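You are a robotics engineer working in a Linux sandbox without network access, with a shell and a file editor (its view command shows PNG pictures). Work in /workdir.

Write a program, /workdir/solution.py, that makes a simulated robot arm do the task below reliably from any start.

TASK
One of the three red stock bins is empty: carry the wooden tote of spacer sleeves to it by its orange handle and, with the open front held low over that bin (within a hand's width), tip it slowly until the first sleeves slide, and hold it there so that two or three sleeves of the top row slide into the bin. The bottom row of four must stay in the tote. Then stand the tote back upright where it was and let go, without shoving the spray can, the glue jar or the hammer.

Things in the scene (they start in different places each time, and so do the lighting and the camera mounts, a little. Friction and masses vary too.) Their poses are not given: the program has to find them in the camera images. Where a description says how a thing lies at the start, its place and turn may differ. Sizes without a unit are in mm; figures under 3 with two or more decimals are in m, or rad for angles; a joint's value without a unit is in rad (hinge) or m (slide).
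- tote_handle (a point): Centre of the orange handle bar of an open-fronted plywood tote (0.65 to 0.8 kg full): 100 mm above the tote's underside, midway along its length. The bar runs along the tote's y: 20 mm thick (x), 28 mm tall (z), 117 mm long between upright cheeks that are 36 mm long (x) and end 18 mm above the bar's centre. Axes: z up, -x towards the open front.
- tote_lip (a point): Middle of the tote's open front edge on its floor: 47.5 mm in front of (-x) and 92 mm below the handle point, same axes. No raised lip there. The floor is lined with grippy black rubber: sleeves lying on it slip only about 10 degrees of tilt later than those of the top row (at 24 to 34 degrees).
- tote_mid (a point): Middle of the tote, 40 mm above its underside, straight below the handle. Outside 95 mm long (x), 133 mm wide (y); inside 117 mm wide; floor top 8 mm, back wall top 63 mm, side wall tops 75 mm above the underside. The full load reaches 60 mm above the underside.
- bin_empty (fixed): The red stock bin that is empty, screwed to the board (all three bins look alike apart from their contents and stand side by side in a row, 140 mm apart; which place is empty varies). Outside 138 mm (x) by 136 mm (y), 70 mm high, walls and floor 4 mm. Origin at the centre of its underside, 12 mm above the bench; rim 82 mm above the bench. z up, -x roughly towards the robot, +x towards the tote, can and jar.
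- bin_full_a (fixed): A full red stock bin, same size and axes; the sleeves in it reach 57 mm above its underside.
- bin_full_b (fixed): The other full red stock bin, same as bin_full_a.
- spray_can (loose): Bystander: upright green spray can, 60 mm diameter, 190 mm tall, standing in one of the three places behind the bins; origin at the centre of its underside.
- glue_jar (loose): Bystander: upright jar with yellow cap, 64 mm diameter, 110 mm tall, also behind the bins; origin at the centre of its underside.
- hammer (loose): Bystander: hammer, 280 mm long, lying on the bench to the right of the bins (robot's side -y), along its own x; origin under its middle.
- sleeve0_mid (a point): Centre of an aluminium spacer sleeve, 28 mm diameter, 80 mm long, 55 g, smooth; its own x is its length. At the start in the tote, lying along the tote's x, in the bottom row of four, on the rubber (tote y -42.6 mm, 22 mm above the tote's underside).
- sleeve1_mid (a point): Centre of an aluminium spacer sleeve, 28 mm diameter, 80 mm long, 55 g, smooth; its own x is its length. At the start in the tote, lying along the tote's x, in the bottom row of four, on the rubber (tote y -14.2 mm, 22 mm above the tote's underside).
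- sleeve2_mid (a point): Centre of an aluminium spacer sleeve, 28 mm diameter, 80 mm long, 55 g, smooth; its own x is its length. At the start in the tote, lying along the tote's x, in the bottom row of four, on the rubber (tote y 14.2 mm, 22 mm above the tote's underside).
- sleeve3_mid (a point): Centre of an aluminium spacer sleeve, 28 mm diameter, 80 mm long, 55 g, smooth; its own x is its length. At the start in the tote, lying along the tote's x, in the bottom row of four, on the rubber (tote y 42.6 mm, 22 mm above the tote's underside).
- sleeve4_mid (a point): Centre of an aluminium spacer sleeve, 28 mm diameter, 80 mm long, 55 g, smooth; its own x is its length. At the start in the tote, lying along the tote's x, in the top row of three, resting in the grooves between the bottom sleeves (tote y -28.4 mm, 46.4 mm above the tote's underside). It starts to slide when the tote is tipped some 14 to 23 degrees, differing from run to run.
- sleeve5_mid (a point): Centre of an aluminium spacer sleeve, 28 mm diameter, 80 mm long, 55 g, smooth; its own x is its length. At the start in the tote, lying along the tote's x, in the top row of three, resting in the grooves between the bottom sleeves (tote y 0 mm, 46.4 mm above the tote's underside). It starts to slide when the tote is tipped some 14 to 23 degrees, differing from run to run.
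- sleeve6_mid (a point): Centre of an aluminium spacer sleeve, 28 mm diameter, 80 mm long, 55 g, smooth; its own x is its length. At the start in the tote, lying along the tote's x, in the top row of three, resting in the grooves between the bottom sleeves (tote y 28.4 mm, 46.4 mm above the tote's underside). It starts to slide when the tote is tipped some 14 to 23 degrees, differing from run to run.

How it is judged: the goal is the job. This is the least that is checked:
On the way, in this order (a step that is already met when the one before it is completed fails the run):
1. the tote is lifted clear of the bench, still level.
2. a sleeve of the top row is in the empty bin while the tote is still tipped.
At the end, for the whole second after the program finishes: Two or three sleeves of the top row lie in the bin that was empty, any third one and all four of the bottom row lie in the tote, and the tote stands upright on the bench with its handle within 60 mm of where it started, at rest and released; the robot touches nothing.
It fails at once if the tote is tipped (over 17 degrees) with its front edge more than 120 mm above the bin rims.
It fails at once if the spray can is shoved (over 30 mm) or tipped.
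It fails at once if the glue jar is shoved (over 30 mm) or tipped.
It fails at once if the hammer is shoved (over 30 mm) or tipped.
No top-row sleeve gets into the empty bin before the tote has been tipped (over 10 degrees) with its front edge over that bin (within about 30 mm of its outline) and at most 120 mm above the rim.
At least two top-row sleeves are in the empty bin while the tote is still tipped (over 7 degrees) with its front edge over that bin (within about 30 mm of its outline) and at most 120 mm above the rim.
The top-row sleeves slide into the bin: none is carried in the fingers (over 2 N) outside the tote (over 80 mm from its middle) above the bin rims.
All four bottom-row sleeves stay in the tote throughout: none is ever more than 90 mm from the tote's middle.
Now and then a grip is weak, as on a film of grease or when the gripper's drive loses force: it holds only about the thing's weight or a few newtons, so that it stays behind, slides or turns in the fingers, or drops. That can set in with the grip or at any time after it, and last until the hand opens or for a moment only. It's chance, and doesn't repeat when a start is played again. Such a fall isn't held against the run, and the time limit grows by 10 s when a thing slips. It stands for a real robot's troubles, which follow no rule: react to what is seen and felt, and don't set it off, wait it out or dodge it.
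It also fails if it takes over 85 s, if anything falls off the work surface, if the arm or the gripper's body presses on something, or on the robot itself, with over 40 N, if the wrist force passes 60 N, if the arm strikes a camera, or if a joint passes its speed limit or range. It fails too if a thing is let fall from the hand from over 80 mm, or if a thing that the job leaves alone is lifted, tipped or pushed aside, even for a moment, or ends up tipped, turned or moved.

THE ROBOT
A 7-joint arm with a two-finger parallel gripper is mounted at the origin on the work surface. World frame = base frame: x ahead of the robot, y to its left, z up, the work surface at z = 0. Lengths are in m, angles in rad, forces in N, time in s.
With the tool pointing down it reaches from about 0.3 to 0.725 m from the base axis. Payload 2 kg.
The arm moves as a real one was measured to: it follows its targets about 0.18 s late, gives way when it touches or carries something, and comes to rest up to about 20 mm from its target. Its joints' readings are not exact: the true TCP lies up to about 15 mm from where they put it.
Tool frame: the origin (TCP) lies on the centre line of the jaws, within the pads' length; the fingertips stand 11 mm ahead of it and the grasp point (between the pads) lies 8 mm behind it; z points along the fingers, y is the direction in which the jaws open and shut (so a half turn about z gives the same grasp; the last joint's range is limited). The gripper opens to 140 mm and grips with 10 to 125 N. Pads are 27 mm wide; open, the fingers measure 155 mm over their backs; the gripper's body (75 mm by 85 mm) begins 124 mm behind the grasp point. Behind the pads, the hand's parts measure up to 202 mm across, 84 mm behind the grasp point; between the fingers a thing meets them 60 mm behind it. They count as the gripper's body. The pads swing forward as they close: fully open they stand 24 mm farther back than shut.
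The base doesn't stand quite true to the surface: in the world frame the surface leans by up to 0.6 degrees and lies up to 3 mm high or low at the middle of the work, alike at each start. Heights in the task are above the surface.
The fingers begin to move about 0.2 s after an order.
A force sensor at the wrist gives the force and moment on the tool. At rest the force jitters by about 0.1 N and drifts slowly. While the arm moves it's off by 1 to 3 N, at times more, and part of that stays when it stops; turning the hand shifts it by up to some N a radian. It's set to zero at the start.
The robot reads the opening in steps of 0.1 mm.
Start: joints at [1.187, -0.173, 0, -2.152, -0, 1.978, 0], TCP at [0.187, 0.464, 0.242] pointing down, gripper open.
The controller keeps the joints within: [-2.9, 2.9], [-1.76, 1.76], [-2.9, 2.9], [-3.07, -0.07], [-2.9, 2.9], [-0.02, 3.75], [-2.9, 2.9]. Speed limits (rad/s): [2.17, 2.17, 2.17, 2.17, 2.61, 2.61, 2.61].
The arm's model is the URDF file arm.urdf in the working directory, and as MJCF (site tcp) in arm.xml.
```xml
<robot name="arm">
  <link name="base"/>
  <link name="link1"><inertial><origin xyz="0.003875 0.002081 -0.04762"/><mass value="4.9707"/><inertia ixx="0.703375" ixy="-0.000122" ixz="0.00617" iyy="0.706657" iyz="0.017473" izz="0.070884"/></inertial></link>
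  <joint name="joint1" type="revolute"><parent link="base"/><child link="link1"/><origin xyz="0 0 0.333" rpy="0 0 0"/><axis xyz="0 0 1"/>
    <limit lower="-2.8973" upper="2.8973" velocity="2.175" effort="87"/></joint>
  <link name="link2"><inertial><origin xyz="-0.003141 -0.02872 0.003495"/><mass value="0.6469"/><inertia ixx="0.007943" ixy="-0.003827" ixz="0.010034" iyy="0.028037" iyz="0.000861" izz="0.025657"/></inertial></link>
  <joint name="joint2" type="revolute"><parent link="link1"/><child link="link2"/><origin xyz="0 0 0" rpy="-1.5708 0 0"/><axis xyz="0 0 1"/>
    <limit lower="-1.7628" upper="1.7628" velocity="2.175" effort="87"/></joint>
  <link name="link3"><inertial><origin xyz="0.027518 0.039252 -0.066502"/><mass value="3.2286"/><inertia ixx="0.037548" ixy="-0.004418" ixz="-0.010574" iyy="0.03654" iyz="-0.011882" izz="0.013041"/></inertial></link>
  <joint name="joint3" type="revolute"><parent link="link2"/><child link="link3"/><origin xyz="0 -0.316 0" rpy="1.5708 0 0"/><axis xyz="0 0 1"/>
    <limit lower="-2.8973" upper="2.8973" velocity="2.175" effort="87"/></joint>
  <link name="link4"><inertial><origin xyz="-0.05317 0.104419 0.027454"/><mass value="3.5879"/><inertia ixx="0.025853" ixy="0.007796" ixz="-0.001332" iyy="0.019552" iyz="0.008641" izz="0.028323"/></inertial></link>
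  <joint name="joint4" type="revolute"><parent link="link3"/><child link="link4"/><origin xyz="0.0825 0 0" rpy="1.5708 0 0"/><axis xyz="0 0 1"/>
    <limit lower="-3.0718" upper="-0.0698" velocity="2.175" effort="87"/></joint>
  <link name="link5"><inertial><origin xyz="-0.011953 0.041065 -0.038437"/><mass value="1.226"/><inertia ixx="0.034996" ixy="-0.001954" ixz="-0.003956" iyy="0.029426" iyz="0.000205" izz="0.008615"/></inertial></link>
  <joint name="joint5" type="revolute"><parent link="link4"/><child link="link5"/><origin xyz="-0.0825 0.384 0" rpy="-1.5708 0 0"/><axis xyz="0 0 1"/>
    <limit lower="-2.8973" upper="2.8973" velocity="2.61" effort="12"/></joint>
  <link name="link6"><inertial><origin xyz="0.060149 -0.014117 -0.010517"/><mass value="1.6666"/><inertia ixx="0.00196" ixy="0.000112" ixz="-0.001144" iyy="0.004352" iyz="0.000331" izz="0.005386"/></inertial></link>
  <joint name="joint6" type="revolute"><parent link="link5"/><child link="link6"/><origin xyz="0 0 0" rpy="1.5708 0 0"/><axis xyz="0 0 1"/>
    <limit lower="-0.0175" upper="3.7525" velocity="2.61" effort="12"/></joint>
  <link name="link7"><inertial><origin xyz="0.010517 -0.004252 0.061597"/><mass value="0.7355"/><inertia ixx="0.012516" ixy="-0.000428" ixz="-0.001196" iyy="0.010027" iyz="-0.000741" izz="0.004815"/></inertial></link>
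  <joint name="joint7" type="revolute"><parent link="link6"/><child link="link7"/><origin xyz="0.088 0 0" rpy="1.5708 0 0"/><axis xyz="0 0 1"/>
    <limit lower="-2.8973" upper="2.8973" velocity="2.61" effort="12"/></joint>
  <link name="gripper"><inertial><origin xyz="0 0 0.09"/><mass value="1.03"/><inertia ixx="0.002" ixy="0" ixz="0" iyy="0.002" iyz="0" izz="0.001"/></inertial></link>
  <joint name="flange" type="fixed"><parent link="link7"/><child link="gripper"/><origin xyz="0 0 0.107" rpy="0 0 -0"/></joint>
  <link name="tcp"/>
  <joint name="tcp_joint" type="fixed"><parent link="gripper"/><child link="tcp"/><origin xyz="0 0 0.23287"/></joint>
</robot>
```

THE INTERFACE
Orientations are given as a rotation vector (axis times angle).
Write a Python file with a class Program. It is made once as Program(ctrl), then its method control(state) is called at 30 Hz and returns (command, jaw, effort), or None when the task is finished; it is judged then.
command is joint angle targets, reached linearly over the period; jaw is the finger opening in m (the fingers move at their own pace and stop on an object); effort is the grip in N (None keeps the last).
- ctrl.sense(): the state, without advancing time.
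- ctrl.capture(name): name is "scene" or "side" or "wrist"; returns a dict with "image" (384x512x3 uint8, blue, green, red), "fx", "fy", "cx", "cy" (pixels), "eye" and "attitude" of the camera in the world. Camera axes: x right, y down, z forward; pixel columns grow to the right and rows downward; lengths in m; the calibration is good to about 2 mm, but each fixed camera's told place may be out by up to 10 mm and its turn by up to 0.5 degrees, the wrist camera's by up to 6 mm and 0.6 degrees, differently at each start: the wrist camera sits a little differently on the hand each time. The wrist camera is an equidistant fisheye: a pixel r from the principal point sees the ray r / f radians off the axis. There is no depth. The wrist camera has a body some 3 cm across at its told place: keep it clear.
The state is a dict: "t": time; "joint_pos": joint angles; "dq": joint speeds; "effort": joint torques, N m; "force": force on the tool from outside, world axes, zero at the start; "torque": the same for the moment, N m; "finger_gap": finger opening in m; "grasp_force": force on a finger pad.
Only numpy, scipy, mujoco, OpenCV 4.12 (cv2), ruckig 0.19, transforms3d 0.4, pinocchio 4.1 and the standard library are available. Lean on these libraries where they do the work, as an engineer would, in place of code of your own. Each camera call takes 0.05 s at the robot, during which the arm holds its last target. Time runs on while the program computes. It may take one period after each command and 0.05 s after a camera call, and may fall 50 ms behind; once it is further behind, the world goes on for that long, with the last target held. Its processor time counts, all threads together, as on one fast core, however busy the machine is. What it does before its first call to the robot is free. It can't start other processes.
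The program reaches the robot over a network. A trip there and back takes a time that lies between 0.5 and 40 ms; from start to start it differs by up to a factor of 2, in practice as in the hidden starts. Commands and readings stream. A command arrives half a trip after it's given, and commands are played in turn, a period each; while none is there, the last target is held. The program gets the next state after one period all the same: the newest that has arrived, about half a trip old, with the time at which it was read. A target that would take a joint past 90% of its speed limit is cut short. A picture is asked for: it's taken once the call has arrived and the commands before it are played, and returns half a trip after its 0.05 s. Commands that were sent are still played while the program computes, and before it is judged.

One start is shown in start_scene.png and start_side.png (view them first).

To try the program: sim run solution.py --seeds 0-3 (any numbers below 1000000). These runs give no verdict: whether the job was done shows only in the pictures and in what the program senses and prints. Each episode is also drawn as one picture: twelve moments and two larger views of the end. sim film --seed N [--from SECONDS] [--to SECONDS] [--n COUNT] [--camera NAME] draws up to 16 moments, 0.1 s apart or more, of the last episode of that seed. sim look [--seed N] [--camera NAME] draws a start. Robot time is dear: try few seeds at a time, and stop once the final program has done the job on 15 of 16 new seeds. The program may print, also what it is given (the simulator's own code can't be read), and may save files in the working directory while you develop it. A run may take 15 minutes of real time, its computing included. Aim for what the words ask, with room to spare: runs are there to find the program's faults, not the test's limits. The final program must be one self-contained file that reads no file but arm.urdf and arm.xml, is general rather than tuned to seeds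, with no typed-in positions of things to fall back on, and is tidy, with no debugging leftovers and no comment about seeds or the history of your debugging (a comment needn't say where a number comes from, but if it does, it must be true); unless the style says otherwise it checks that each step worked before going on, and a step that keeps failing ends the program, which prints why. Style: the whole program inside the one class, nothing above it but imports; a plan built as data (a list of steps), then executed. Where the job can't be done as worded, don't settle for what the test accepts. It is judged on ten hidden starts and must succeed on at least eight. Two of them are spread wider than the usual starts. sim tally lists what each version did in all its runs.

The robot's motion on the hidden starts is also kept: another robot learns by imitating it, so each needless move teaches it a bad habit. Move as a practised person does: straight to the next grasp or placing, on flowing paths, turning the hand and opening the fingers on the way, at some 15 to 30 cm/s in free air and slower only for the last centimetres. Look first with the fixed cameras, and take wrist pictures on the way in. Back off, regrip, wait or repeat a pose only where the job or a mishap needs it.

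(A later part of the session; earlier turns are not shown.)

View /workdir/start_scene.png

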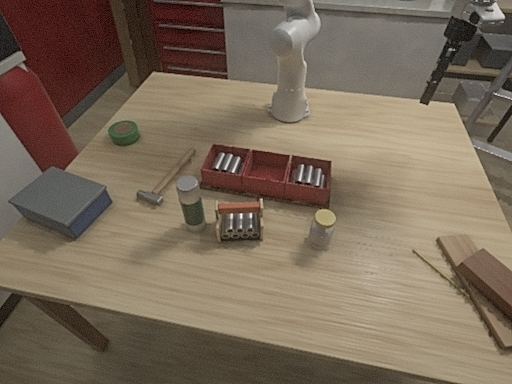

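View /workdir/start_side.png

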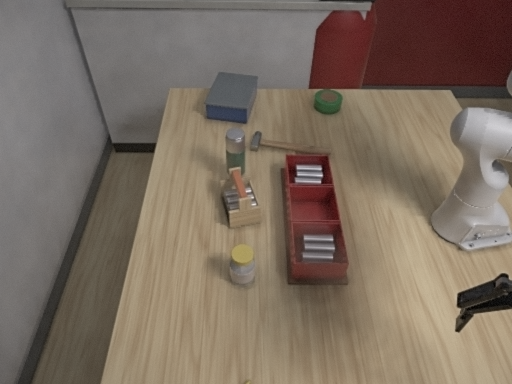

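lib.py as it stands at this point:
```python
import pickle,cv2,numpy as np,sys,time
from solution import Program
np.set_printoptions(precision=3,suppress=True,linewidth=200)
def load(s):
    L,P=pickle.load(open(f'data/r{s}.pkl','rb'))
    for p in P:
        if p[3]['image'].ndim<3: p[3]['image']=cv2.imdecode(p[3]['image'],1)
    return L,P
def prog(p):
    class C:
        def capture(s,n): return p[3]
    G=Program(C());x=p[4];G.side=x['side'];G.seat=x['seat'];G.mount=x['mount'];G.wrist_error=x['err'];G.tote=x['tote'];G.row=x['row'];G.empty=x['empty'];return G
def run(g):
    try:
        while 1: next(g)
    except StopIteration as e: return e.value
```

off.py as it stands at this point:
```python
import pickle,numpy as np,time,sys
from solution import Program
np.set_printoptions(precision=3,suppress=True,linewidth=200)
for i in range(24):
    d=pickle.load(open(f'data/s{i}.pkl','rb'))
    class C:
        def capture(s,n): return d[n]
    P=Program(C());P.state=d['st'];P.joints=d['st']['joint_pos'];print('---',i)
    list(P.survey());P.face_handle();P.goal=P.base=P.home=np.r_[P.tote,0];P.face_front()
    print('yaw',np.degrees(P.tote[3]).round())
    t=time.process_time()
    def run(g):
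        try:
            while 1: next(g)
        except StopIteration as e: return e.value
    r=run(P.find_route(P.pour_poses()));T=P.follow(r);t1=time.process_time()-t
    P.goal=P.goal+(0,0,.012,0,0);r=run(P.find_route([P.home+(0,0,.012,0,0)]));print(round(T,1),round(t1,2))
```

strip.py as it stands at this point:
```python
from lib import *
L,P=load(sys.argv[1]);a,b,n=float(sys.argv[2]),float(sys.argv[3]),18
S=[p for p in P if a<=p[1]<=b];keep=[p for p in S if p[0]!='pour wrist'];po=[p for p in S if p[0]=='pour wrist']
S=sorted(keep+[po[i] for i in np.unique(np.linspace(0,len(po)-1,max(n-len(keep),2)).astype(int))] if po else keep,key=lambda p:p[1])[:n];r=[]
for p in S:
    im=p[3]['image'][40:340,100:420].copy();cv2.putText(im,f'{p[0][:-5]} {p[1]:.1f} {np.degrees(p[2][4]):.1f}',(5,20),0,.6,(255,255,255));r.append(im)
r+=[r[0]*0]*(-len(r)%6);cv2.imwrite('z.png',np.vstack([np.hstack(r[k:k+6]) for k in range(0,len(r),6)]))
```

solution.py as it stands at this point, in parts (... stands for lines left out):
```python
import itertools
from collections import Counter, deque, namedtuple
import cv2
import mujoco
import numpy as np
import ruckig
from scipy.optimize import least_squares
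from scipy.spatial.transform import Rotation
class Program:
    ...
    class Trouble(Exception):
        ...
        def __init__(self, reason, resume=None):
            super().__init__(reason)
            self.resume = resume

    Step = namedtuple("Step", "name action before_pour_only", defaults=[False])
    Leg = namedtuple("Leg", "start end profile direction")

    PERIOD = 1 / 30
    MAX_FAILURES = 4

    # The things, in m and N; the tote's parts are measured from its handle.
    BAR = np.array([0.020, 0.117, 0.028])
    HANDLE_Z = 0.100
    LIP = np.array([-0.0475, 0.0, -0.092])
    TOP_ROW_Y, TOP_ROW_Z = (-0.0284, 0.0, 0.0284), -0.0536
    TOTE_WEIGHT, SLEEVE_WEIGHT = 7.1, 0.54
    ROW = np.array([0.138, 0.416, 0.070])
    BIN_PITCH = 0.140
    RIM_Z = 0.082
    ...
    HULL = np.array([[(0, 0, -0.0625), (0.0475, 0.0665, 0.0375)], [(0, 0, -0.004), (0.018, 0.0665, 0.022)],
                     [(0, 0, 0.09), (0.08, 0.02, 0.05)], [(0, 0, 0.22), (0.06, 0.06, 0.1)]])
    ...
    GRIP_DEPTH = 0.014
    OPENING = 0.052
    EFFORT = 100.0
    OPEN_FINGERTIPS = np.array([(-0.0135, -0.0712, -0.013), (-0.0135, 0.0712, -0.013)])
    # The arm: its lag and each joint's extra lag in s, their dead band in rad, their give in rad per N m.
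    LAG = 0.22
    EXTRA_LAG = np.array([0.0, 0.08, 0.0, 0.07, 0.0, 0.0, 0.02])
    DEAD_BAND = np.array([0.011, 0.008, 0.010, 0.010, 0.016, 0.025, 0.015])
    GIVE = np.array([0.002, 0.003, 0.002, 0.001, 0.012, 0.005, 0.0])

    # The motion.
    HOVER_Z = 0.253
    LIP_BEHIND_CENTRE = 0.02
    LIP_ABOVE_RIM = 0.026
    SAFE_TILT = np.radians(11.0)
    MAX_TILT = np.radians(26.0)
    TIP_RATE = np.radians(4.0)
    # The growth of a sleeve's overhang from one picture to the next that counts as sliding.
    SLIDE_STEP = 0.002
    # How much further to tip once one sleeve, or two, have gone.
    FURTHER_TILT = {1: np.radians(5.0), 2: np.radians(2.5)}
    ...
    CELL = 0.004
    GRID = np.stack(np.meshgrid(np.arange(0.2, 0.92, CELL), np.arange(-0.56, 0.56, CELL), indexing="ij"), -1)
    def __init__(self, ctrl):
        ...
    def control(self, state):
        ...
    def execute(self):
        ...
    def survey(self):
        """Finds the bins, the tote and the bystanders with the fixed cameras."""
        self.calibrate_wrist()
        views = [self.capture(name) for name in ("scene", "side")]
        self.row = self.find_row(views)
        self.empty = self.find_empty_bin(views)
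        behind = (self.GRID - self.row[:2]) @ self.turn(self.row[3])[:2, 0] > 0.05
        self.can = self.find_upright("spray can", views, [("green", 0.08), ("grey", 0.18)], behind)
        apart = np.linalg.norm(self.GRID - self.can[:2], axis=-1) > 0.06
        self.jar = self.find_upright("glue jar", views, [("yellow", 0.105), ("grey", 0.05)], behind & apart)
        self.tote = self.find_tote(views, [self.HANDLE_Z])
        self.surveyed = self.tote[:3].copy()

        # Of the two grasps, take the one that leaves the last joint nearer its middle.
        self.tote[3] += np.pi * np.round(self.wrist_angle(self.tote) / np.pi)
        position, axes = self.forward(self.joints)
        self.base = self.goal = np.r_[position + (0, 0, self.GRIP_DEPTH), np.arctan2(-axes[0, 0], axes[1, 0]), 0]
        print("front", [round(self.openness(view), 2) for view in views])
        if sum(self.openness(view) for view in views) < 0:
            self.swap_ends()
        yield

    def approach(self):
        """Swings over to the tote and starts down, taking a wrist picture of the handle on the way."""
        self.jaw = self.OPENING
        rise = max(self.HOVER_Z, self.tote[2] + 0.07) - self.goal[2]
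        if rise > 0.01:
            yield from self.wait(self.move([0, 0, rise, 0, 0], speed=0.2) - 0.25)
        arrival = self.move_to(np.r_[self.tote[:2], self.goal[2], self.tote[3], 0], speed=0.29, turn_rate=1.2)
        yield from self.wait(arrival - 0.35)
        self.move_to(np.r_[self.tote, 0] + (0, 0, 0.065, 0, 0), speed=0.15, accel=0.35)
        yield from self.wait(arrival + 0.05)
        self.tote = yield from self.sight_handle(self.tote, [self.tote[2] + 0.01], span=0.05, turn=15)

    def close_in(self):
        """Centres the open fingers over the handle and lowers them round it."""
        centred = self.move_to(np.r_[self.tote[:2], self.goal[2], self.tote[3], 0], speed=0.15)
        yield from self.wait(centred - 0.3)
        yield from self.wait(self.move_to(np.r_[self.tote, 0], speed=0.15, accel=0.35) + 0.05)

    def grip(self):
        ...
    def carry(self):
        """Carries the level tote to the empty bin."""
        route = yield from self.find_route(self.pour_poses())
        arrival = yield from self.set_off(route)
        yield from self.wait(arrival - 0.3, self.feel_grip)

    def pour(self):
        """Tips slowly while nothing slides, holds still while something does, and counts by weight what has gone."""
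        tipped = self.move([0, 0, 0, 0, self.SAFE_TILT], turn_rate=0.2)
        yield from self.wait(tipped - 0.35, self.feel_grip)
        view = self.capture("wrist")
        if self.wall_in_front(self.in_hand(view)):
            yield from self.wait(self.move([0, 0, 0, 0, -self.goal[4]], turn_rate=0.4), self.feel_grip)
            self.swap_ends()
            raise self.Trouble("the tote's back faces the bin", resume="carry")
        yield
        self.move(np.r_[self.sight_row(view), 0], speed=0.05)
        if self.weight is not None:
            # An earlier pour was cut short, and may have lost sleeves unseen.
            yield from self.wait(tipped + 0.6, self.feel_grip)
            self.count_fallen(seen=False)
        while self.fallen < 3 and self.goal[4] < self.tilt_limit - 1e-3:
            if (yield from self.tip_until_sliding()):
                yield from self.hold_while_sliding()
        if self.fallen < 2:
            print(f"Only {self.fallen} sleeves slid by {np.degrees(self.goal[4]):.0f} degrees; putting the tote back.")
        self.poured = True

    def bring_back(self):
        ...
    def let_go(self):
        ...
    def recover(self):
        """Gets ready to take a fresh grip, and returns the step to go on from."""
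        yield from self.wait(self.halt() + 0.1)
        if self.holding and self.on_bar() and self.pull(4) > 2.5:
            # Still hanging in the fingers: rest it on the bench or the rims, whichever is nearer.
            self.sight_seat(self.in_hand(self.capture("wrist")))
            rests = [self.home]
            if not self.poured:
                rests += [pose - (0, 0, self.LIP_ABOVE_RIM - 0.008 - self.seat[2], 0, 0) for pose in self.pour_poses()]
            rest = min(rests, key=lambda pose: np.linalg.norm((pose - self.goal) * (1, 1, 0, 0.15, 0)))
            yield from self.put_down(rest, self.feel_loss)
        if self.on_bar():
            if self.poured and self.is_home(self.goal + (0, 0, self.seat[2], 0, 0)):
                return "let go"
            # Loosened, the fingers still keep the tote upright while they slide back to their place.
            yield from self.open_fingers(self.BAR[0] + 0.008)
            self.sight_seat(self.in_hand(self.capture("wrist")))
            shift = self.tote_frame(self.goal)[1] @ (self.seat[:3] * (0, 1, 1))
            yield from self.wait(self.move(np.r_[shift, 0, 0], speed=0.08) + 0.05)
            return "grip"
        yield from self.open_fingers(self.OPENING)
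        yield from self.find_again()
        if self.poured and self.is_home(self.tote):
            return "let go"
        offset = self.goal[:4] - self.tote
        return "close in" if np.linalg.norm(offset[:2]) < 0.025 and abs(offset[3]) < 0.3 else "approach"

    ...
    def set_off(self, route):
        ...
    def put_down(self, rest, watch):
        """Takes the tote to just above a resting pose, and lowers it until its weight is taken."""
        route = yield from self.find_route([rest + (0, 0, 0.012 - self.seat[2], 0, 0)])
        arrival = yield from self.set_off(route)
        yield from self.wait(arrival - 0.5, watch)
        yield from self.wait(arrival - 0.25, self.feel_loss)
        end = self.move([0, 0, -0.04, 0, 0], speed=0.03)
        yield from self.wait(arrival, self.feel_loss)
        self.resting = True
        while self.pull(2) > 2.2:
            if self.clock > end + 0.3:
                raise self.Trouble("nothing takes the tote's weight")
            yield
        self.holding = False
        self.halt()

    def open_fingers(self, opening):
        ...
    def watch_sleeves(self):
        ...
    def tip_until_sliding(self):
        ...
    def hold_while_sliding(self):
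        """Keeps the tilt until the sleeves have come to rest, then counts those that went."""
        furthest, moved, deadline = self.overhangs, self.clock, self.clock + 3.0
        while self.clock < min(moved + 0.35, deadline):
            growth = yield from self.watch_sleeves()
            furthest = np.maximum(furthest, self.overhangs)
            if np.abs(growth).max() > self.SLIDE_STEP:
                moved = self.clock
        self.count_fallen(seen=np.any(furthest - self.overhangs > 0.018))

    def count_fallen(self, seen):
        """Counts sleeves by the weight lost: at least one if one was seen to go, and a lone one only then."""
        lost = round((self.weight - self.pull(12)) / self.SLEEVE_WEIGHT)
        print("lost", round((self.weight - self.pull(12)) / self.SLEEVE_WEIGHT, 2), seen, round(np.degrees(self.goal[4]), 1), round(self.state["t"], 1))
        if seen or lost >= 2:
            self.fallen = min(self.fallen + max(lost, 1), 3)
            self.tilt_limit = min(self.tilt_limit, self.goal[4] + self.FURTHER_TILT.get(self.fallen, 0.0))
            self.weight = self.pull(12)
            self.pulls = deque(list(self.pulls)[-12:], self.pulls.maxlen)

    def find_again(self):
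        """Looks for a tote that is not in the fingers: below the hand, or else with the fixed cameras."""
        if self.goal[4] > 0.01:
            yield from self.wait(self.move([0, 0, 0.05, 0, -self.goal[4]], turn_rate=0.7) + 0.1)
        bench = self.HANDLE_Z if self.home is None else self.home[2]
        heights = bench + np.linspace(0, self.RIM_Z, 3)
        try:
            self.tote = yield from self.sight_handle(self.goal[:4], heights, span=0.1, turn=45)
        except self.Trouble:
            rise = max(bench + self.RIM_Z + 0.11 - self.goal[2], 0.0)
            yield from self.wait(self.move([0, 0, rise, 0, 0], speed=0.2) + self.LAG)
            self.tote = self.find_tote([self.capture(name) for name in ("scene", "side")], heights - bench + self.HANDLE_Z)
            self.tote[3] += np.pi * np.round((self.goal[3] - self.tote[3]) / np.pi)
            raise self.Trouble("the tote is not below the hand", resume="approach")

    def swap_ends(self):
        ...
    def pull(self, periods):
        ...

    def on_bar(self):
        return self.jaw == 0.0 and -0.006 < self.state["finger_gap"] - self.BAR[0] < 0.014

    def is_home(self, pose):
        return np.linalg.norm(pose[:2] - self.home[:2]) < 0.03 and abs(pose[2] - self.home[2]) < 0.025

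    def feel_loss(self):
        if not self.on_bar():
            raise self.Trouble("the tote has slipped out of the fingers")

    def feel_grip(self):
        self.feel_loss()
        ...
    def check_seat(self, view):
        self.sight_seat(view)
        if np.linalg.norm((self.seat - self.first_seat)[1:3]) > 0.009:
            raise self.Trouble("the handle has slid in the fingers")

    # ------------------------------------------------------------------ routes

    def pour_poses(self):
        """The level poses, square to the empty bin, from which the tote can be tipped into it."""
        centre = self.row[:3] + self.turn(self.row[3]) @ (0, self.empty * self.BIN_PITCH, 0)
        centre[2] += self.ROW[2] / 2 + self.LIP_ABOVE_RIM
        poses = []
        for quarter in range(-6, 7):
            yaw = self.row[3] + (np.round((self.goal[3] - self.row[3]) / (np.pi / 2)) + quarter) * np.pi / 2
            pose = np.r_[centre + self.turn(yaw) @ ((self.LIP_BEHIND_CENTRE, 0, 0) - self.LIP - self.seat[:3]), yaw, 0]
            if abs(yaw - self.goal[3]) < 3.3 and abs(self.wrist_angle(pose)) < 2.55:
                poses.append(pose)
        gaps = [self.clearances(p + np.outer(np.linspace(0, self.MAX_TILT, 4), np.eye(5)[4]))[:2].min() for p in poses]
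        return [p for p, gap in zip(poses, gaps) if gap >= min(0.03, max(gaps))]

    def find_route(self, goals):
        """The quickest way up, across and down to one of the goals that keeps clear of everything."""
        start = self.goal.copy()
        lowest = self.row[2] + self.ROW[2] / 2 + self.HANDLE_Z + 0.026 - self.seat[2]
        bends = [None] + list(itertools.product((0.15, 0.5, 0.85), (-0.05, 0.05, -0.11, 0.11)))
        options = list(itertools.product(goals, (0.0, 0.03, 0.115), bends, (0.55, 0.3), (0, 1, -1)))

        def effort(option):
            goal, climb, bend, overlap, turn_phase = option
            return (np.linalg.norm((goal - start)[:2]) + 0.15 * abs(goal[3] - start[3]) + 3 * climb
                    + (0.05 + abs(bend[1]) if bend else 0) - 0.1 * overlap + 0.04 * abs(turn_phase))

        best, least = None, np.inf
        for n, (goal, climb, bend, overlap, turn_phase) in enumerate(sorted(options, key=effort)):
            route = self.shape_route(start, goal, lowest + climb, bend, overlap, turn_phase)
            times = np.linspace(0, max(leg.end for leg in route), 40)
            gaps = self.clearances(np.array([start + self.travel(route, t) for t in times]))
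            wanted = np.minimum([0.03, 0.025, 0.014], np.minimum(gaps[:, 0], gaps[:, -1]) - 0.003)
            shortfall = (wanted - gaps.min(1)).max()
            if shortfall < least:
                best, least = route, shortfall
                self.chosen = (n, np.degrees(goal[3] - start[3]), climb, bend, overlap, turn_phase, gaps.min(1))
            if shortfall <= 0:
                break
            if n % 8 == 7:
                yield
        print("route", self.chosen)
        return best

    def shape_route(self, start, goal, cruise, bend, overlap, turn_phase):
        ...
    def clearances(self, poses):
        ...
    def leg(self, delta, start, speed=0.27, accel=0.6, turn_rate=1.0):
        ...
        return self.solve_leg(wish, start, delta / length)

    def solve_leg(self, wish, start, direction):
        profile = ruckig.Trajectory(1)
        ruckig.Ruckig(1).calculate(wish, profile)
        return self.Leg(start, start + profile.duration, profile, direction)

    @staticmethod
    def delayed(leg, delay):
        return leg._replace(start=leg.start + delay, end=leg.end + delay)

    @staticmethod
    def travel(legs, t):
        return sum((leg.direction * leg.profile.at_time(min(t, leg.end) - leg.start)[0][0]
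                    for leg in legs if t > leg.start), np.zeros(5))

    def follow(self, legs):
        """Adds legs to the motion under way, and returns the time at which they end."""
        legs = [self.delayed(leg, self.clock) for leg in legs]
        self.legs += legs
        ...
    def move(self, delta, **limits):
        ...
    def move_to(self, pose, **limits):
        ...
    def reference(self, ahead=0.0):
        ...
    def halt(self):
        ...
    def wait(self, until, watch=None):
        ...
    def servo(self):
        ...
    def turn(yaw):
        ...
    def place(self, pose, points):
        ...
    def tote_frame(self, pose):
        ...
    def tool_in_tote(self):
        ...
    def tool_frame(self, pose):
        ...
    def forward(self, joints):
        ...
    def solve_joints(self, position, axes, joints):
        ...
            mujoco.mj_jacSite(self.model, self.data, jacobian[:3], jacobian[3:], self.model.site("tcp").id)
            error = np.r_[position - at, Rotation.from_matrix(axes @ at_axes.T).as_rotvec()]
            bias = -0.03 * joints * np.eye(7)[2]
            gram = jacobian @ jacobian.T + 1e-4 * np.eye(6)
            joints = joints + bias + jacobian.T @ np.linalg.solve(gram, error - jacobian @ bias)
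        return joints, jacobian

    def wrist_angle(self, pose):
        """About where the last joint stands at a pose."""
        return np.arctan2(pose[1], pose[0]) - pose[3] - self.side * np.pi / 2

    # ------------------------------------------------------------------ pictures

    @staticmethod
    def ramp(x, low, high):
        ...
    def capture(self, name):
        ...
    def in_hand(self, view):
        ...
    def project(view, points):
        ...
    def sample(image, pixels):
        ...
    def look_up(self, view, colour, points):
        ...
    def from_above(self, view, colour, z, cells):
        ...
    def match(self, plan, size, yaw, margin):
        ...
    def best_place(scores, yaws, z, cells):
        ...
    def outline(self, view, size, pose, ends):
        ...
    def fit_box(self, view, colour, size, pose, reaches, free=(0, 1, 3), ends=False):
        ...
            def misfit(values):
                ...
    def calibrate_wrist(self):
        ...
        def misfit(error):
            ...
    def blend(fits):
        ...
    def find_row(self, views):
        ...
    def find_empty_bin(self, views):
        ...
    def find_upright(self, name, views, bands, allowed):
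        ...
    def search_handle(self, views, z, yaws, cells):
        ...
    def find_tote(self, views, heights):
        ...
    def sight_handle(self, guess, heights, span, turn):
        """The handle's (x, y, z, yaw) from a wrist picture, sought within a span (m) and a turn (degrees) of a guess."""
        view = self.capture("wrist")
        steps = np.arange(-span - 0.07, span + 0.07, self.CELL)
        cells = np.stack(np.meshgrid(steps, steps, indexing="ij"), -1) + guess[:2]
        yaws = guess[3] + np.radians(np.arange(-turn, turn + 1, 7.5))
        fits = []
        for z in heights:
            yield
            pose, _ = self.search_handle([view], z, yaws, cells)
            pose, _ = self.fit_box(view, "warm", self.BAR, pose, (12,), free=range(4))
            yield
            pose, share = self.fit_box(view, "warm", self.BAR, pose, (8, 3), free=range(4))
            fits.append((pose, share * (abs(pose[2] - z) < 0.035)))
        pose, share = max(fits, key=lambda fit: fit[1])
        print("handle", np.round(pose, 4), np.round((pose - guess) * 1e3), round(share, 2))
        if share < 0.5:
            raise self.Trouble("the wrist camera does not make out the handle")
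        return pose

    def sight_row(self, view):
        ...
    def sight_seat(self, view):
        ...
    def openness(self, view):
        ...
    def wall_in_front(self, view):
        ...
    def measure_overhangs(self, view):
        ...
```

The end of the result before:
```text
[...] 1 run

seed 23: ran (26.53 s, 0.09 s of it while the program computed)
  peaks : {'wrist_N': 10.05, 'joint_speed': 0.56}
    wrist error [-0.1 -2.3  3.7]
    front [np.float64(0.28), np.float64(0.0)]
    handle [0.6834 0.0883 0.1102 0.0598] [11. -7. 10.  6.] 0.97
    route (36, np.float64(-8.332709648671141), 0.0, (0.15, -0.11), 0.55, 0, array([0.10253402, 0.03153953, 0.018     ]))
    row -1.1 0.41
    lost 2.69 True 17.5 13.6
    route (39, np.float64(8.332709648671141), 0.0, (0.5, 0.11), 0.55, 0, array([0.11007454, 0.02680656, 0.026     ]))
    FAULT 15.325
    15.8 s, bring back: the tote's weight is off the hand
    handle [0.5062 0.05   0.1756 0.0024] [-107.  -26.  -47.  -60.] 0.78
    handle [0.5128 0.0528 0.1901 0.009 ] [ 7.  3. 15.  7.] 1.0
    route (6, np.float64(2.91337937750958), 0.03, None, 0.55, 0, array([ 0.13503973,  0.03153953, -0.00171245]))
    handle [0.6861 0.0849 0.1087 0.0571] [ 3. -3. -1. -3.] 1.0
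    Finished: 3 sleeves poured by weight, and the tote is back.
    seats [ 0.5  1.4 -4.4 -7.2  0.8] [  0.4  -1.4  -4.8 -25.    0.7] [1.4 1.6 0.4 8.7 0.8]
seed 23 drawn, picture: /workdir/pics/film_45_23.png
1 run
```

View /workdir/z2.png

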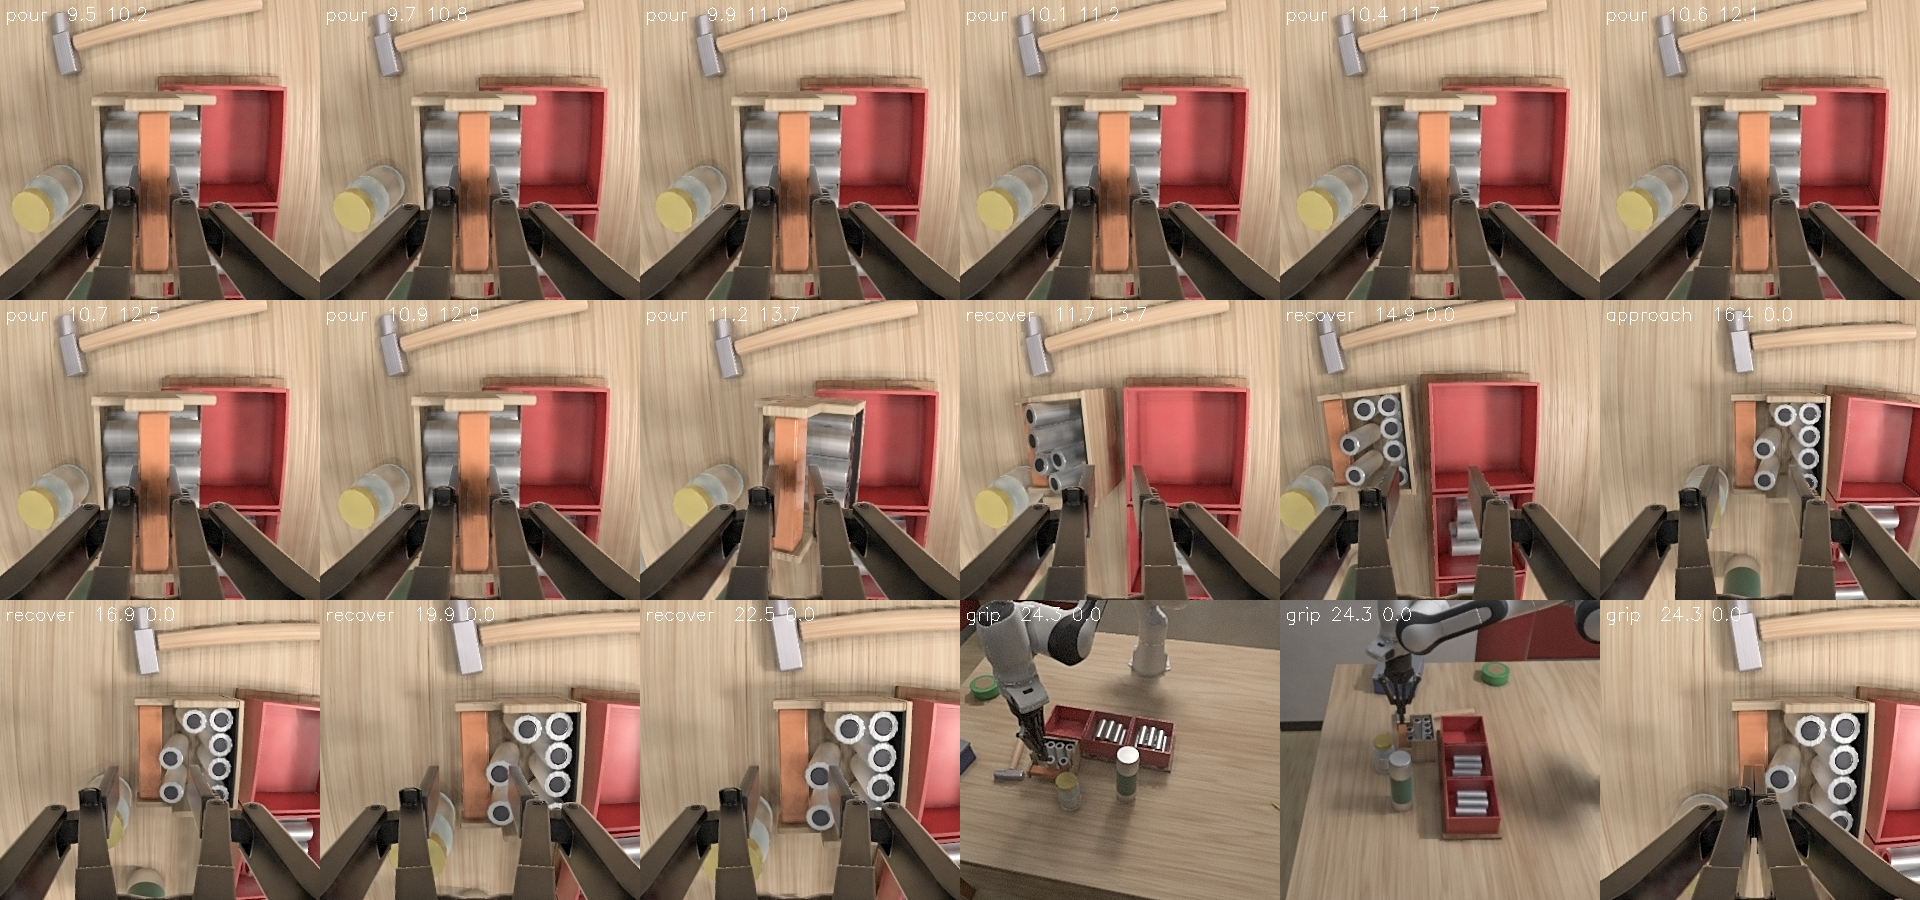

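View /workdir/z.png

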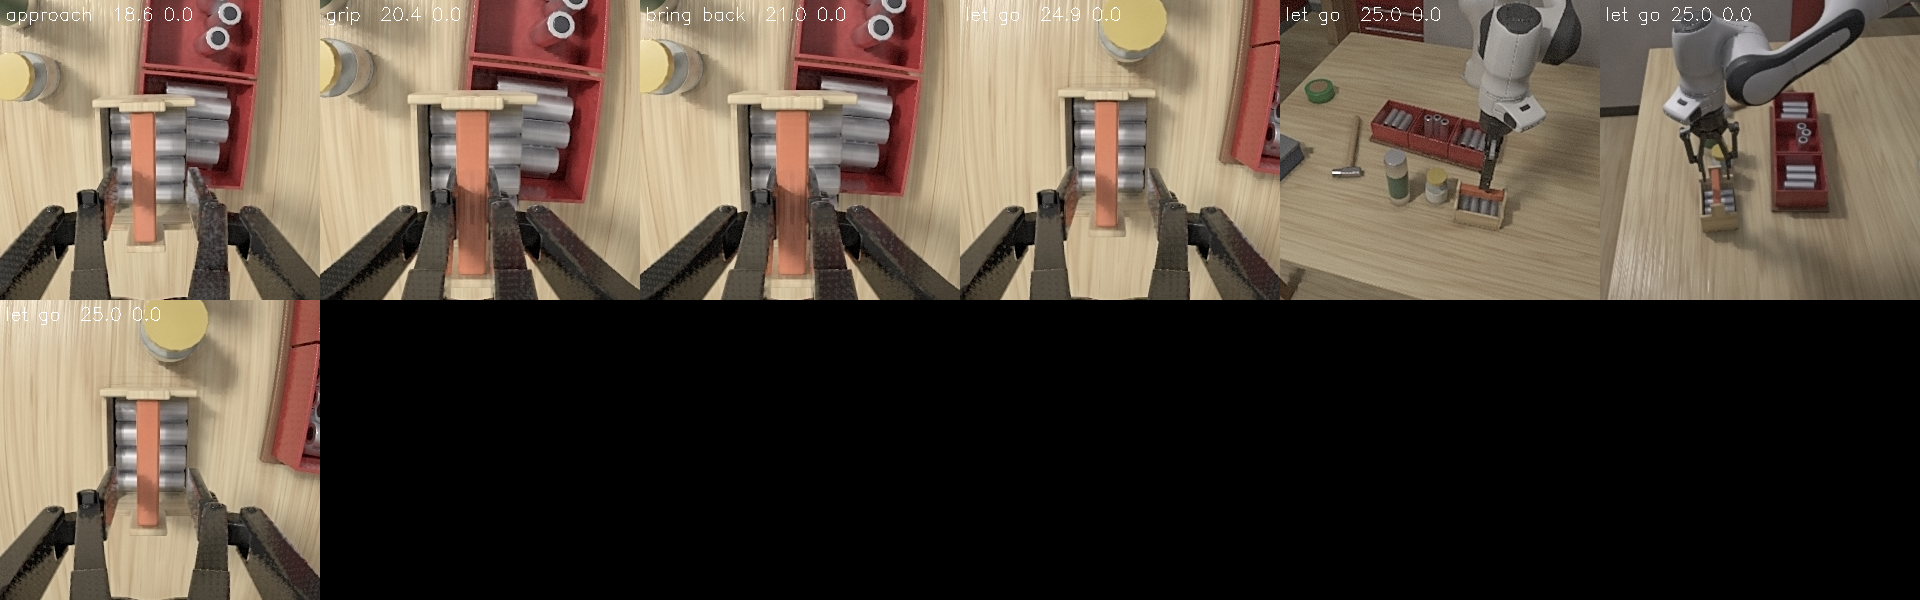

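```bash
cd /workdir; python - <<'E'
s=open('solution.py').read()
def between(a,b,new):
    global s
    i=s.index(a);j=s.index(b,i) if b else len(s);s=s[:i]+new+s[j:]
def rep(a,b):
    global s
    assert s.count(a)==1,a;s=s.replace(a,b)
between('''
        # Of the two grasps''','    def approach','''        print("front", [round(self.openness(view), 2) for view in views])
        if sum(self.openness(view) for view in views) < 0:
            self.tote[3] += np.pi
        self.choose_grasp()
        yield

''')
between('    def pour_poses','        bends =','''    def choose_grasp(self):
        """Takes the grasp that turns the last joint least yet leaves it room for the pour, and starts the reference."""
        grasp = np.r_[self.tote, 0]
        pour, _ = min(self.pour_poses(grasp), key=lambda option: self.way(grasp, option[0]) + option[1])

        def strain(option):
            side, laps = option
            angles = np.abs([self.wrist_angle(pose, side) - 2 * np.pi * laps for pose in (grasp, pour)])
            return angles[0] + 20 * np.maximum(angles - self.WRIST_RANGE + 0.15, 0).sum()

        self.side, laps = min(itertools.product((1, -1), (-1, 0, 1)), key=strain)
        self.tote[3] += 2 * np.pi * laps
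        position, axes = self.forward(self.joints)
        yaw = np.arctan2(axes[1, 0], axes[0, 0]) - self.side * np.pi / 2
        self.base = self.goal = np.r_[position + (0, 0, self.GRIP_DEPTH), yaw, 0]

    def pour_poses(self, start):
        """The level poses, square to the empty bin, from which the tote can be tipped into it, each with a handicap.

        Those that hang the tote over the next bin are favoured: there the rims are just under all of it.
        """
        centre = self.place(self.row, np.array([0, self.empty * self.BIN_PITCH, self.ROW[2] / 2 + self.LIP_ABOVE_RIM]))
        tilts = np.outer(np.linspace(0, self.MAX_TILT, 4), np.eye(5)[4])
        nearest = np.round((start[3] - self.row[3]) / (np.pi / 2))
        options, gaps = [], []
        for yaw in self.row[3] + (nearest + np.arange(-2, 3)) * np.pi / 2:
            pose = np.r_[centre + self.turn(yaw) @ ((self.LIP_BEHIND_CENTRE, 0, 0) - self.LIP - self.seat[:3]), yaw, 0]
            if self.base is None or abs(self.wrist_angle(pose, self.side)) < self.WRIST_RANGE:
                behind = np.round(np.sin(yaw - self.row[3]))
                options.append((pose, 0.0 if behind and abs(self.empty + behind) <= 1 else 0.28))
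                gaps.append(self.clearances(pose + tilts)[:2].min())
        return [option for option, gap in zip(options, gaps) if gap >= min(0.03, max(gaps))]

    @staticmethod
    def way(start, goal):
        """The length of a move across the bench, counting a radian of turn as 15 cm."""
        return np.linalg.norm((goal - start)[:2]) + 0.15 * abs(goal[3] - start[3])

    def find_route(self, goals):
        """The shortest way up, across and down to one of the (pose, handicap) goals that keeps clear of everything."""
        start = self.goal.copy()
        lowest = self.row[2] + self.ROW[2] / 2 + self.HANDLE_Z + 0.026 - self.seat[2]
''')
rep('''            goal, climb, bend, overlap, turn_phase = option
            return (np.linalg.norm((goal - start)[:2]) + 0.15 * abs(goal[3] - start[3]) + 3 * climb
                    + (0.05 + abs(bend[1]) if bend else 0) - 0.1 * overlap + 0.04 * abs(turn_phase))''','''            (goal, handicap), climb, bend, overlap, turn_phase = option
            return (self.way(start, goal) + handicap + 3 * climb + (0.05 + abs(bend[1]) if bend else 0)
                    - 0.1 * overlap + 0.04 * abs(turn_phase))''')
rep('for n, (goal, climb,','for n, ((goal, _), climb,')
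rep('self.find_route(self.pour_poses())','self.find_route(self.pour_poses(self.goal))')
rep('self.find_route([rest + (0, 0, 0.012 - self.seat[2], 0, 0)])','self.find_route([(rest + (0, 0, 0.012 - self.seat[2], 0, 0), 0.0)])')
between('            rests = [self.home]','        if self.on_bar():','''            drop = (0, 0, self.LIP_ABOVE_RIM - 0.008 - self.seat[2], 0, 0)
            rests = [self.home] + [pose - drop for pose, _ in self.pour_poses(self.goal) if not self.poured]
            yield from self.put_down(min(rests, key=lambda pose: self.way(self.goal, pose)), self.feel_loss)
''')
rep('''    def wrist_angle(self, pose):
        """About where the last joint stands at a pose."""
        return np.arctan2(pose[1], pose[0]) - pose[3] - self.side * np.pi / 2''','''    @staticmethod
    def wrist_angle(pose, side):
        """About where the last joint stands at a pose, with the wrist camera on one side of the tote or the other."""
        return np.arctan2(pose[1], pose[0]) - pose[3] - side * np.pi / 2''')
rep('    HOVER_Z = 0.253\n','    HOVER_Z = 0.253\n    WRIST_RANGE = 2.55\n')
rep('speed=0.29, turn_rate=1.2','speed=0.29, turn_rate=1.4')
rep('accel=0.35) + 0.05)\n','accel=0.35) + 0.05, self.feel_way)\n')
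rep('''    def feel_loss(self):''','''    def feel_way(self):
        if np.linalg.norm(self.state["force"]) > 10.0:
            raise self.Trouble("the fingers have met something on the way down")

    def feel_loss(self):''')
rep('seen=np.any(furthest - self.overhangs > 0.018)','seen=int(np.sum(furthest - self.overhangs > 0.018))')
rep('seen=False','seen=0')
rep('max(lost, 1), 3)','max(lost, seen), 3)')
rep('"""Counts sleeves by the weight lost: at least one if one was seen to go, and a lone one only then."""','"""Counts the sleeves seen or felt to go; the weight of a single one is too slight to be trusted alone."""')
rep('MAX_FAILURES = 4','MAX_FAILURES = 3')
rep('if share < 0.5:\n            raise self.Trouble("the wrist','if share < 0.6:\n            raise self.Trouble("the wrist')
rep('''        if self.goal[4] > 0.01:
            yield from self.wait(self.move([0, 0, 0.05, 0, -self.goal[4]], turn_rate=0.7) + 0.1)
''','''        if self.goal[4] > 0.01 or self.goal[2] < self.tote[2] + 0.05:
            yield from self.wait(self.move([0, 0, 0.05, 0, -self.goal[4]], speed=0.2, turn_rate=0.7) + 0.1)
''')
open('solution.py','w').write(s)
E
cat > off.py <<'E'
from lib import *
for i in range(24):
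    d=pickle.load(open(f'data/s{i}.pkl','rb'))
    class C:
        def capture(s,n): return d[n]
    P=Program(C());P.state=d['st'];P.joints=d['st']['joint_pos']
    list(P.survey());P.move_to(np.r_[P.tote,0],speed=.29,turn_rate=1.4);P.home=P.goal.copy();P.clock=max(l.end for l in P.legs);T0=P.clock
    t=time.process_time()
    r=run(P.find_route(P.pour_poses(P.goal)));T=P.follow(r);t1=time.process_time()-t;P.clock=T;T1=P.clock=P.move([0,0,0,0,.45],turn_rate=.3)
    r=run(P.find_route([(P.home+(0,0,.012,0,0),0)]));T2=P.follow(r);Q=[];q=P.joints
    for P.clock in np.arange(0,T2,1/30): q,_=P.solve_joints(*P.tool_frame(P.reference()),q);Q.append(q)
    Q=np.array(Q);lim=np.array([[-2.9, 2.9], [-1.76, 1.76], [-2.9, 2.9], [-3.07, -0.07], [-2.9, 2.9], [-0.02, 3.75], [-2.9, 2.9]]).T
    print('==',i,'empty',P.empty,'T',np.array([T0,T-T0,T2-T1]).round(1),'cpu',round(t1,2),'margin',np.minimum(Q-lim[0],lim[1]-Q).min(0).round(2),'vmax',(np.abs(np.diff(Q,axis=0)).max()*30).round(2))
E
python off.py | grep -v -e ^wrist -e ^front | sed 's/np.float64//;s/\(\.[0-9][0-9][0-9]\)[0-9]*/\1/g'
cat > t4.py <<'E'
from lib import *
for s in (1,2,3,4,5,9,13,16,19,23):
    L,P=load(s);O=[]
    for p in [p for p in P if p[0]=='pour wrist'][-45:]:
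        G=prog(p);G.first_seat=G.seat;O.append(G.measure_overhangs(G.in_hand(G.capture('wrist'))))
    O=np.array(O)*1e3;k=O.sum(1).argmax();print(s);print(O[max(k-12,0):k+22].T.round().astype(int))
E
python t4.py
```

```text
route (0, (98.107), 0.0, None, 0.55, 0, array([0.038, 0.105, 0.018]))
route (36, (-98.107), 0.0, (0.15, -0.11), 0.55, 0, array([0.038, 0.029, 0.022]))
== 0 empty 0 T [2.8 2.8 3.9] cpu 0.02 margin [1.71 1.38 2.74 0.62 2.47 1.5  0.91] vmax 1.57
route (0, (-120.228), 0.0, None, 0.55, 0, array([0.041, 0.134, 0.018]))
route (156, (120.228), 0.115, None, 0.55, 0, array([0.041, 0.134, 0.022]))
== 1 empty 1 T [2.8 3.2 4.8] cpu 0.02 margin [1.71 1.36 2.66 0.6  2.49 1.48 0.75] vmax 1.38
route (11, (-134.538), 0.0, (0.5, 0.05), 0.55, 0, array([0.035, 0.103, 0.018]))
route (16, (134.538), 0.0, (0.5, -0.05), 0.3, 0, array([0.03 , 0.103, 0.022]))
== 2 empty 1 T [3.6 3.4 4.9] cpu 0.07 margin [1.71 1.29 2.55 0.52 2.56 1.48 0.25] vmax 1.63
route (6, (19.658), 0.03, None, 0.55, 0, array([0.043, 0.025, 0.018]))
route (6, (-19.658), 0.03, None, 0.55, 0, array([0.043, 0.026, 0.021]))
== 3 empty -1 T [2.9 2.9 3.7] cpu 0.03 margin [1.71 1.43 2.71 0.59 2.37 1.47 2.32] vmax 0.78
route (6, (-6.742), 0.03, None, 0.55, 0, array([0.21 , 0.027, 0.018]))
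route (6, (6.742), 0.03, None, 0.55, 0, array([0.21 , 0.033, 0.022]))
== 4 empty 0 T [2.7 2.5 3.3] cpu 0.04 margin [1.71 1.3  2.74 0.55 2.42 1.53 2.56] vmax 1.05
route (0, (7.858), 0.0, None, 0.55, 0, array([0.089, 0.097, 0.018]))
route (0, (-7.858), 0.0, None, 0.55, 0, array([0.089, 0.102, 0.022]))
== 5 empty -1 T [2.8 2.  3. ] cpu 0.02 margin [1.71 1.41 2.72 0.61 2.47 1.48 2.37] vmax 0.93
route (42, (87.112), 0.0, (0.15, -0.11), 0.55, 0, array([0.046, 0.12 , 0.018]))
route (41, (-87.112), 0.0, (0.85, 0.11), 0.55, 0, array([0.039, 0.123, 0.022]))
== 6 empty -1 T [2.7 3.1 4.1] cpu 0.16 margin [1.71 1.19 2.71 0.83 2.51 1.56 1.08] vmax 1.51
route (0, (-72.806), 0.0, None, 0.55, 0, array([0.061, 0.07 , 0.018]))
route (0, (72.806), 0.0, None, 0.55, 0, array([0.053, 0.066, 0.022]))
== 7 empty 0 T [3.  2.4 3.5] cpu 0.02 margin [1.71 1.29 2.69 0.72 2.38 1.51 1.67] vmax 1.48
route (0, (4.882), 0.0, None, 0.55, 0, array([0.185, 0.031, 0.018]))
route (0, (-4.882), 0.0, None, 0.55, 0, array([0.185, 0.028, 0.022]))
== 8 empty 0 T [3.3 2.1 3.1] cpu 0.02 margin [1.71 1.25 2.69 0.64 2.4  1.5  2.54] vmax 1.02
route (0, (-7.043), 0.0, None, 0.55, 0, array([0.096, 0.19 , 0.018]))
route (0, (7.043), 0.0, None, 0.55, 0, array([0.097, 0.191, 0.022]))
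== 9 empty -1 T [3.5 2.1 3.2] cpu 0.01 margin [1.71 1.27 2.62 0.46 2.48 1.45 2.27] vmax 0.69
route (0, (-4.626), 0.0, None, 0.55, 0, array([0.088, 0.248, 0.018]))
route (0, (4.626), 0.0, None, 0.55, 0, array([0.088, 0.248, 0.026]))
== 10 empty 1 T [2.6 1.7 2.7] cpu 0.02 margin [1.71 1.27 2.73 0.46 2.51 1.12 1.6 ] vmax 0.88
route (0, (-36.650), 0.0, None, 0.55, 0, array([0.054, 0.153, 0.018]))
route (0, (36.650), 0.0, None, 0.55, 0, array([0.053, 0.154, 0.026]))
== 11 empty 1 T [2.7 2.  3.1] cpu 0.02 margin [1.71 1.16 2.74 0.23 2.77 1.07 1.06] vmax 0.76
route (0, (-60.630), 0.0, None, 0.55, 0, array([0.145, 0.098, 0.018]))
route (0, (60.630), 0.0, None, 0.55, 0, array([0.145, 0.098, 0.022]))
== 12 empty 0 T [3.2 2.2 3.3] cpu 0.02 margin [1.71 1.35 2.66 0.64 2.41 1.49 1.78] vmax 1.42
route (0, (-87.677), 0.0, None, 0.55, 0, array([0.037, 0.139, 0.018]))
route (0, (87.677), 0.0, None, 0.55, 0, array([0.04 , 0.133, 0.022]))
== 13 empty 0 T [2.2 2.6 3.7] cpu 0.01 margin [1.71 1.4  2.75 0.78 2.43 1.51 1.86] vmax 1.0
route (0, (-1.695), 0.0, None, 0.55, 0, array([0.181, 0.04 , 0.018]))
route (0, (1.695), 0.0, None, 0.55, 0, array([0.181, 0.04 , 0.021]))
== 14 empty 1 T [2.8 2.4 3.4] cpu 0.01 margin [1.71 1.34 2.73 0.63 2.37 1.51 2.38] vmax 0.63
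route (6, (-19.542), 0.03, None, 0.55, 0, array([0.138, 0.035, 0.018]))
route (6, (19.542), 0.03, None, 0.55, 0, array([0.139, 0.036, 0.022]))
== 15 empty 0 T [3.3 2.6 3.4] cpu 0.04 margin [1.71 1.34 2.67 0.61 2.43 1.48 2.44] vmax 0.89
route (0, (61.632), 0.0, None, 0.55, 0, array([0.062, 0.07 , 0.018]))
route (0, (-61.632), 0.0, None, 0.55, 0, array([0.06 , 0.071, 0.022]))
== 16 empty 0 T [2.9 2.2 3.3] cpu 0.01 margin [1.71 1.41 2.73 0.6  2.43 1.47 1.79] vmax 0.93
route (0, (-12.158), 0.0, None, 0.55, 0, array([0.163, 0.027, 0.018]))
route (0, (12.158), 0.0, None, 0.55, 0, array([0.163, 0.027, 0.021]))
== 17 empty 1 T [2.7 2.1 3.2] cpu 0.02 margin [1.71 1.36 2.73 0.58 2.42 1.51 2.59] vmax 0.97
route (0, (59.260), 0.0, None, 0.55, 0, array([0.094, 0.037, 0.018]))
route (0, (-59.260), 0.0, None, 0.55, 0, array([0.095, 0.04 , 0.022]))
== 18 empty 0 T [3.4 2.5 3.6] cpu 0.02 margin [1.71 1.25 2.71 0.62 2.39 1.5  1.96] vmax 0.79
route (0, (-78.662), 0.0, None, 0.55, 0, array([0.187, 0.081, 0.018]))
route (0, (78.662), 0.0, None, 0.55, 0, array([0.178, 0.076, 0.022]))
== 19 empty 0 T [2.3 2.5 3.5] cpu 0.01 margin [1.71 1.44 2.73 0.73 2.44 1.49 1.97] vmax 0.92
route (7, (-146.451), 0.0, (0.15, -0.05), 0.55, 0, array([0.04 , 0.151, 0.018]))
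route (8, (146.451), 0.0, (0.15, 0.05), 0.55, 0, array([0.05 , 0.16 , 0.022]))
== 20 empty -1 T [2.3 3.6 4.6] cpu 0.03 margin [1.71 1.39 2.74 0.65 2.51 1.51 0.77] vmax 1.41
route (0, (-55.631), 0.0, None, 0.55, 0, array([0.12 , 0.126, 0.018]))
route (0, (55.631), 0.0, None, 0.55, 0, array([0.12 , 0.125, 0.022]))
== 21 empty 0 T [3.  2.1 3.2] cpu 0.01 margin [1.71 1.4  2.68 0.6  2.47 1.48 1.98] vmax 1.07
route (0, (-61.494), 0.0, None, 0.55, 0, array([0.066, 0.112, 0.018]))
route (0, (61.494), 0.0, None, 0.55, 0, array([0.066, 0.112, 0.022]))
== 22 empty 1 T [3.  2.2 3.3] cpu 0.01 margin [1.71 1.24 2.7  0.62 2.46 1.53 1.81] vmax 1.09
route (7, (82.555), 0.03, None, 0.55, 0, array([0.122, 0.031, 0.018]))
route (6, (-82.555), 0.03, None, 0.55, 0, array([0.114, 0.032, 0.022]))
== 23 empty 0 T [2.8 3.  3.7] cpu 0.04 margin [1.71 1.26 2.72 0.63 2.47 1.53 1.23] vmax 1.46
1
[[ 7 17 33 38  0  0  0  0  0  0  0  0  0  0  0  0  0  0  0  0  0  0  0  0]
 [13 27 47  0  0  0 34 27 26 22 17 17 16 17 17 18 17 17 18 18 16 16 17 16]
 [ 8 18 36 38  0 27 43 32 29 29 29 29 28 29 29 28 28 28 28 28 27 28 28 29]]
2
[[ 0  0  0  0  0  0  0  0  1  2  6 17 34 37  0  0  0  0  0]
 [ 0  0  0  0  0  0  0  0  0  5 13 30 38  0  0  0  0  0  0]
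 [ 0  0  0  0  0  0  0  0  0  3  9 22 43  0  0  0  0  0  0]]
3
[[ 0  0  0  0  0  0  0  0  0  3 11 26 47  0  0 38 14  6 11 19 19 22 22 23 22 20 19 19 20 19]
 [ 0  0  0  0  0  0  0  0  0  4 14 32  6  0  0  0  0  0  0  0  0  0  0  0  0  0  0  0  0  0]
 [ 0  0  0  0  0  0  0  0  0  0  2 12 28 31  0  0  0  0  0  0  0  0  0  0  0  0  0  0  0  0]]
4
[[ 0  0  0  0  0  0  0  1  2  4 12 24 44  0  0  0  0  0]
 [ 0  0  0  0  0  0  0  0  1  5 16 35  0  0  0  0  0  0]
 [ 0  0  0  0  0  0  0  0  0  2  8 21 42  0  0  0  0  0]]
5
[[22 23 24 24 25 27 26 26 27 28 28 28 28 28 28 29 30 28 29 32 36 45  0  0  0  0  0  1]
 [17 20 23 26 31 37 45  0  0  0  0  0  0  0  0  0  0  0  0  0  0  0  0  0  0  0  0  0]
 [12 16 18 21 26 31 37 42  0  0  0  0  0  0  0  0  0  0  0  0  0  0  0  0  0  0  0  0]]
9
[[ 0  1  0  0  0  1  0  1  1  3  8 18 33 35  0  0  0  0  0]
 [ 0  1  0  0  0  0  0  0  1  3  9 23 41  0  0  0  0  0  0]
 [ 0  0  0  0  0  0  0  1  1  3  7 17 34 33  0  0  0  0  0]]
13
[[ 0  0  0  0  1  0  1  1  2 14 19 29 40  0  0  0  0  0  0  0  0  0  0  0]
 [ 0  0  0  0  0  0  0  0  0  0  0  3  7 13 22 34 45 10 20 16 16 18 18 16]
 [ 0  0  0  0  0  0  0  0  1  5 13 28 35  0  0  0  0  0  0  0  0  0  0  0]]
16
[[ 0  0  0  0  0  0  0  0  0  0  3 11 25 45  0  0  0  0  0]
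 [ 0  0  0  0  0  0  0  0  0  1  6 19 38  0  0  0  0  0  0]
 [ 0  0  0  0  0  0  0  0  0  0  3 13 29 32  0  0  0  0  0]]
19
[[ 1  2  2  2  2  2  2  3  4  6 15 21 33 37  0  0  0  0  0  0]
 [ 0  0  0  0  0  0  0  1  2  7 17 32 42  0  0  0  0  0  0  0]
 [ 2  2  2  2  2  3  3  3  5  8 15 27 45  0  0  0  0  0  0  0]]
23
[[ 0  0  0  0  0  0  0  0  1  3  9 21 40  0  0  0  0  0]
 [ 0  0  0  0  0  0  0  0  1  5 15 32 42  0  0  0  0  0]
 [ 0  0  0  0  0  0  0  0  0  2 12 20 39  0  0  0  0  0]]
```

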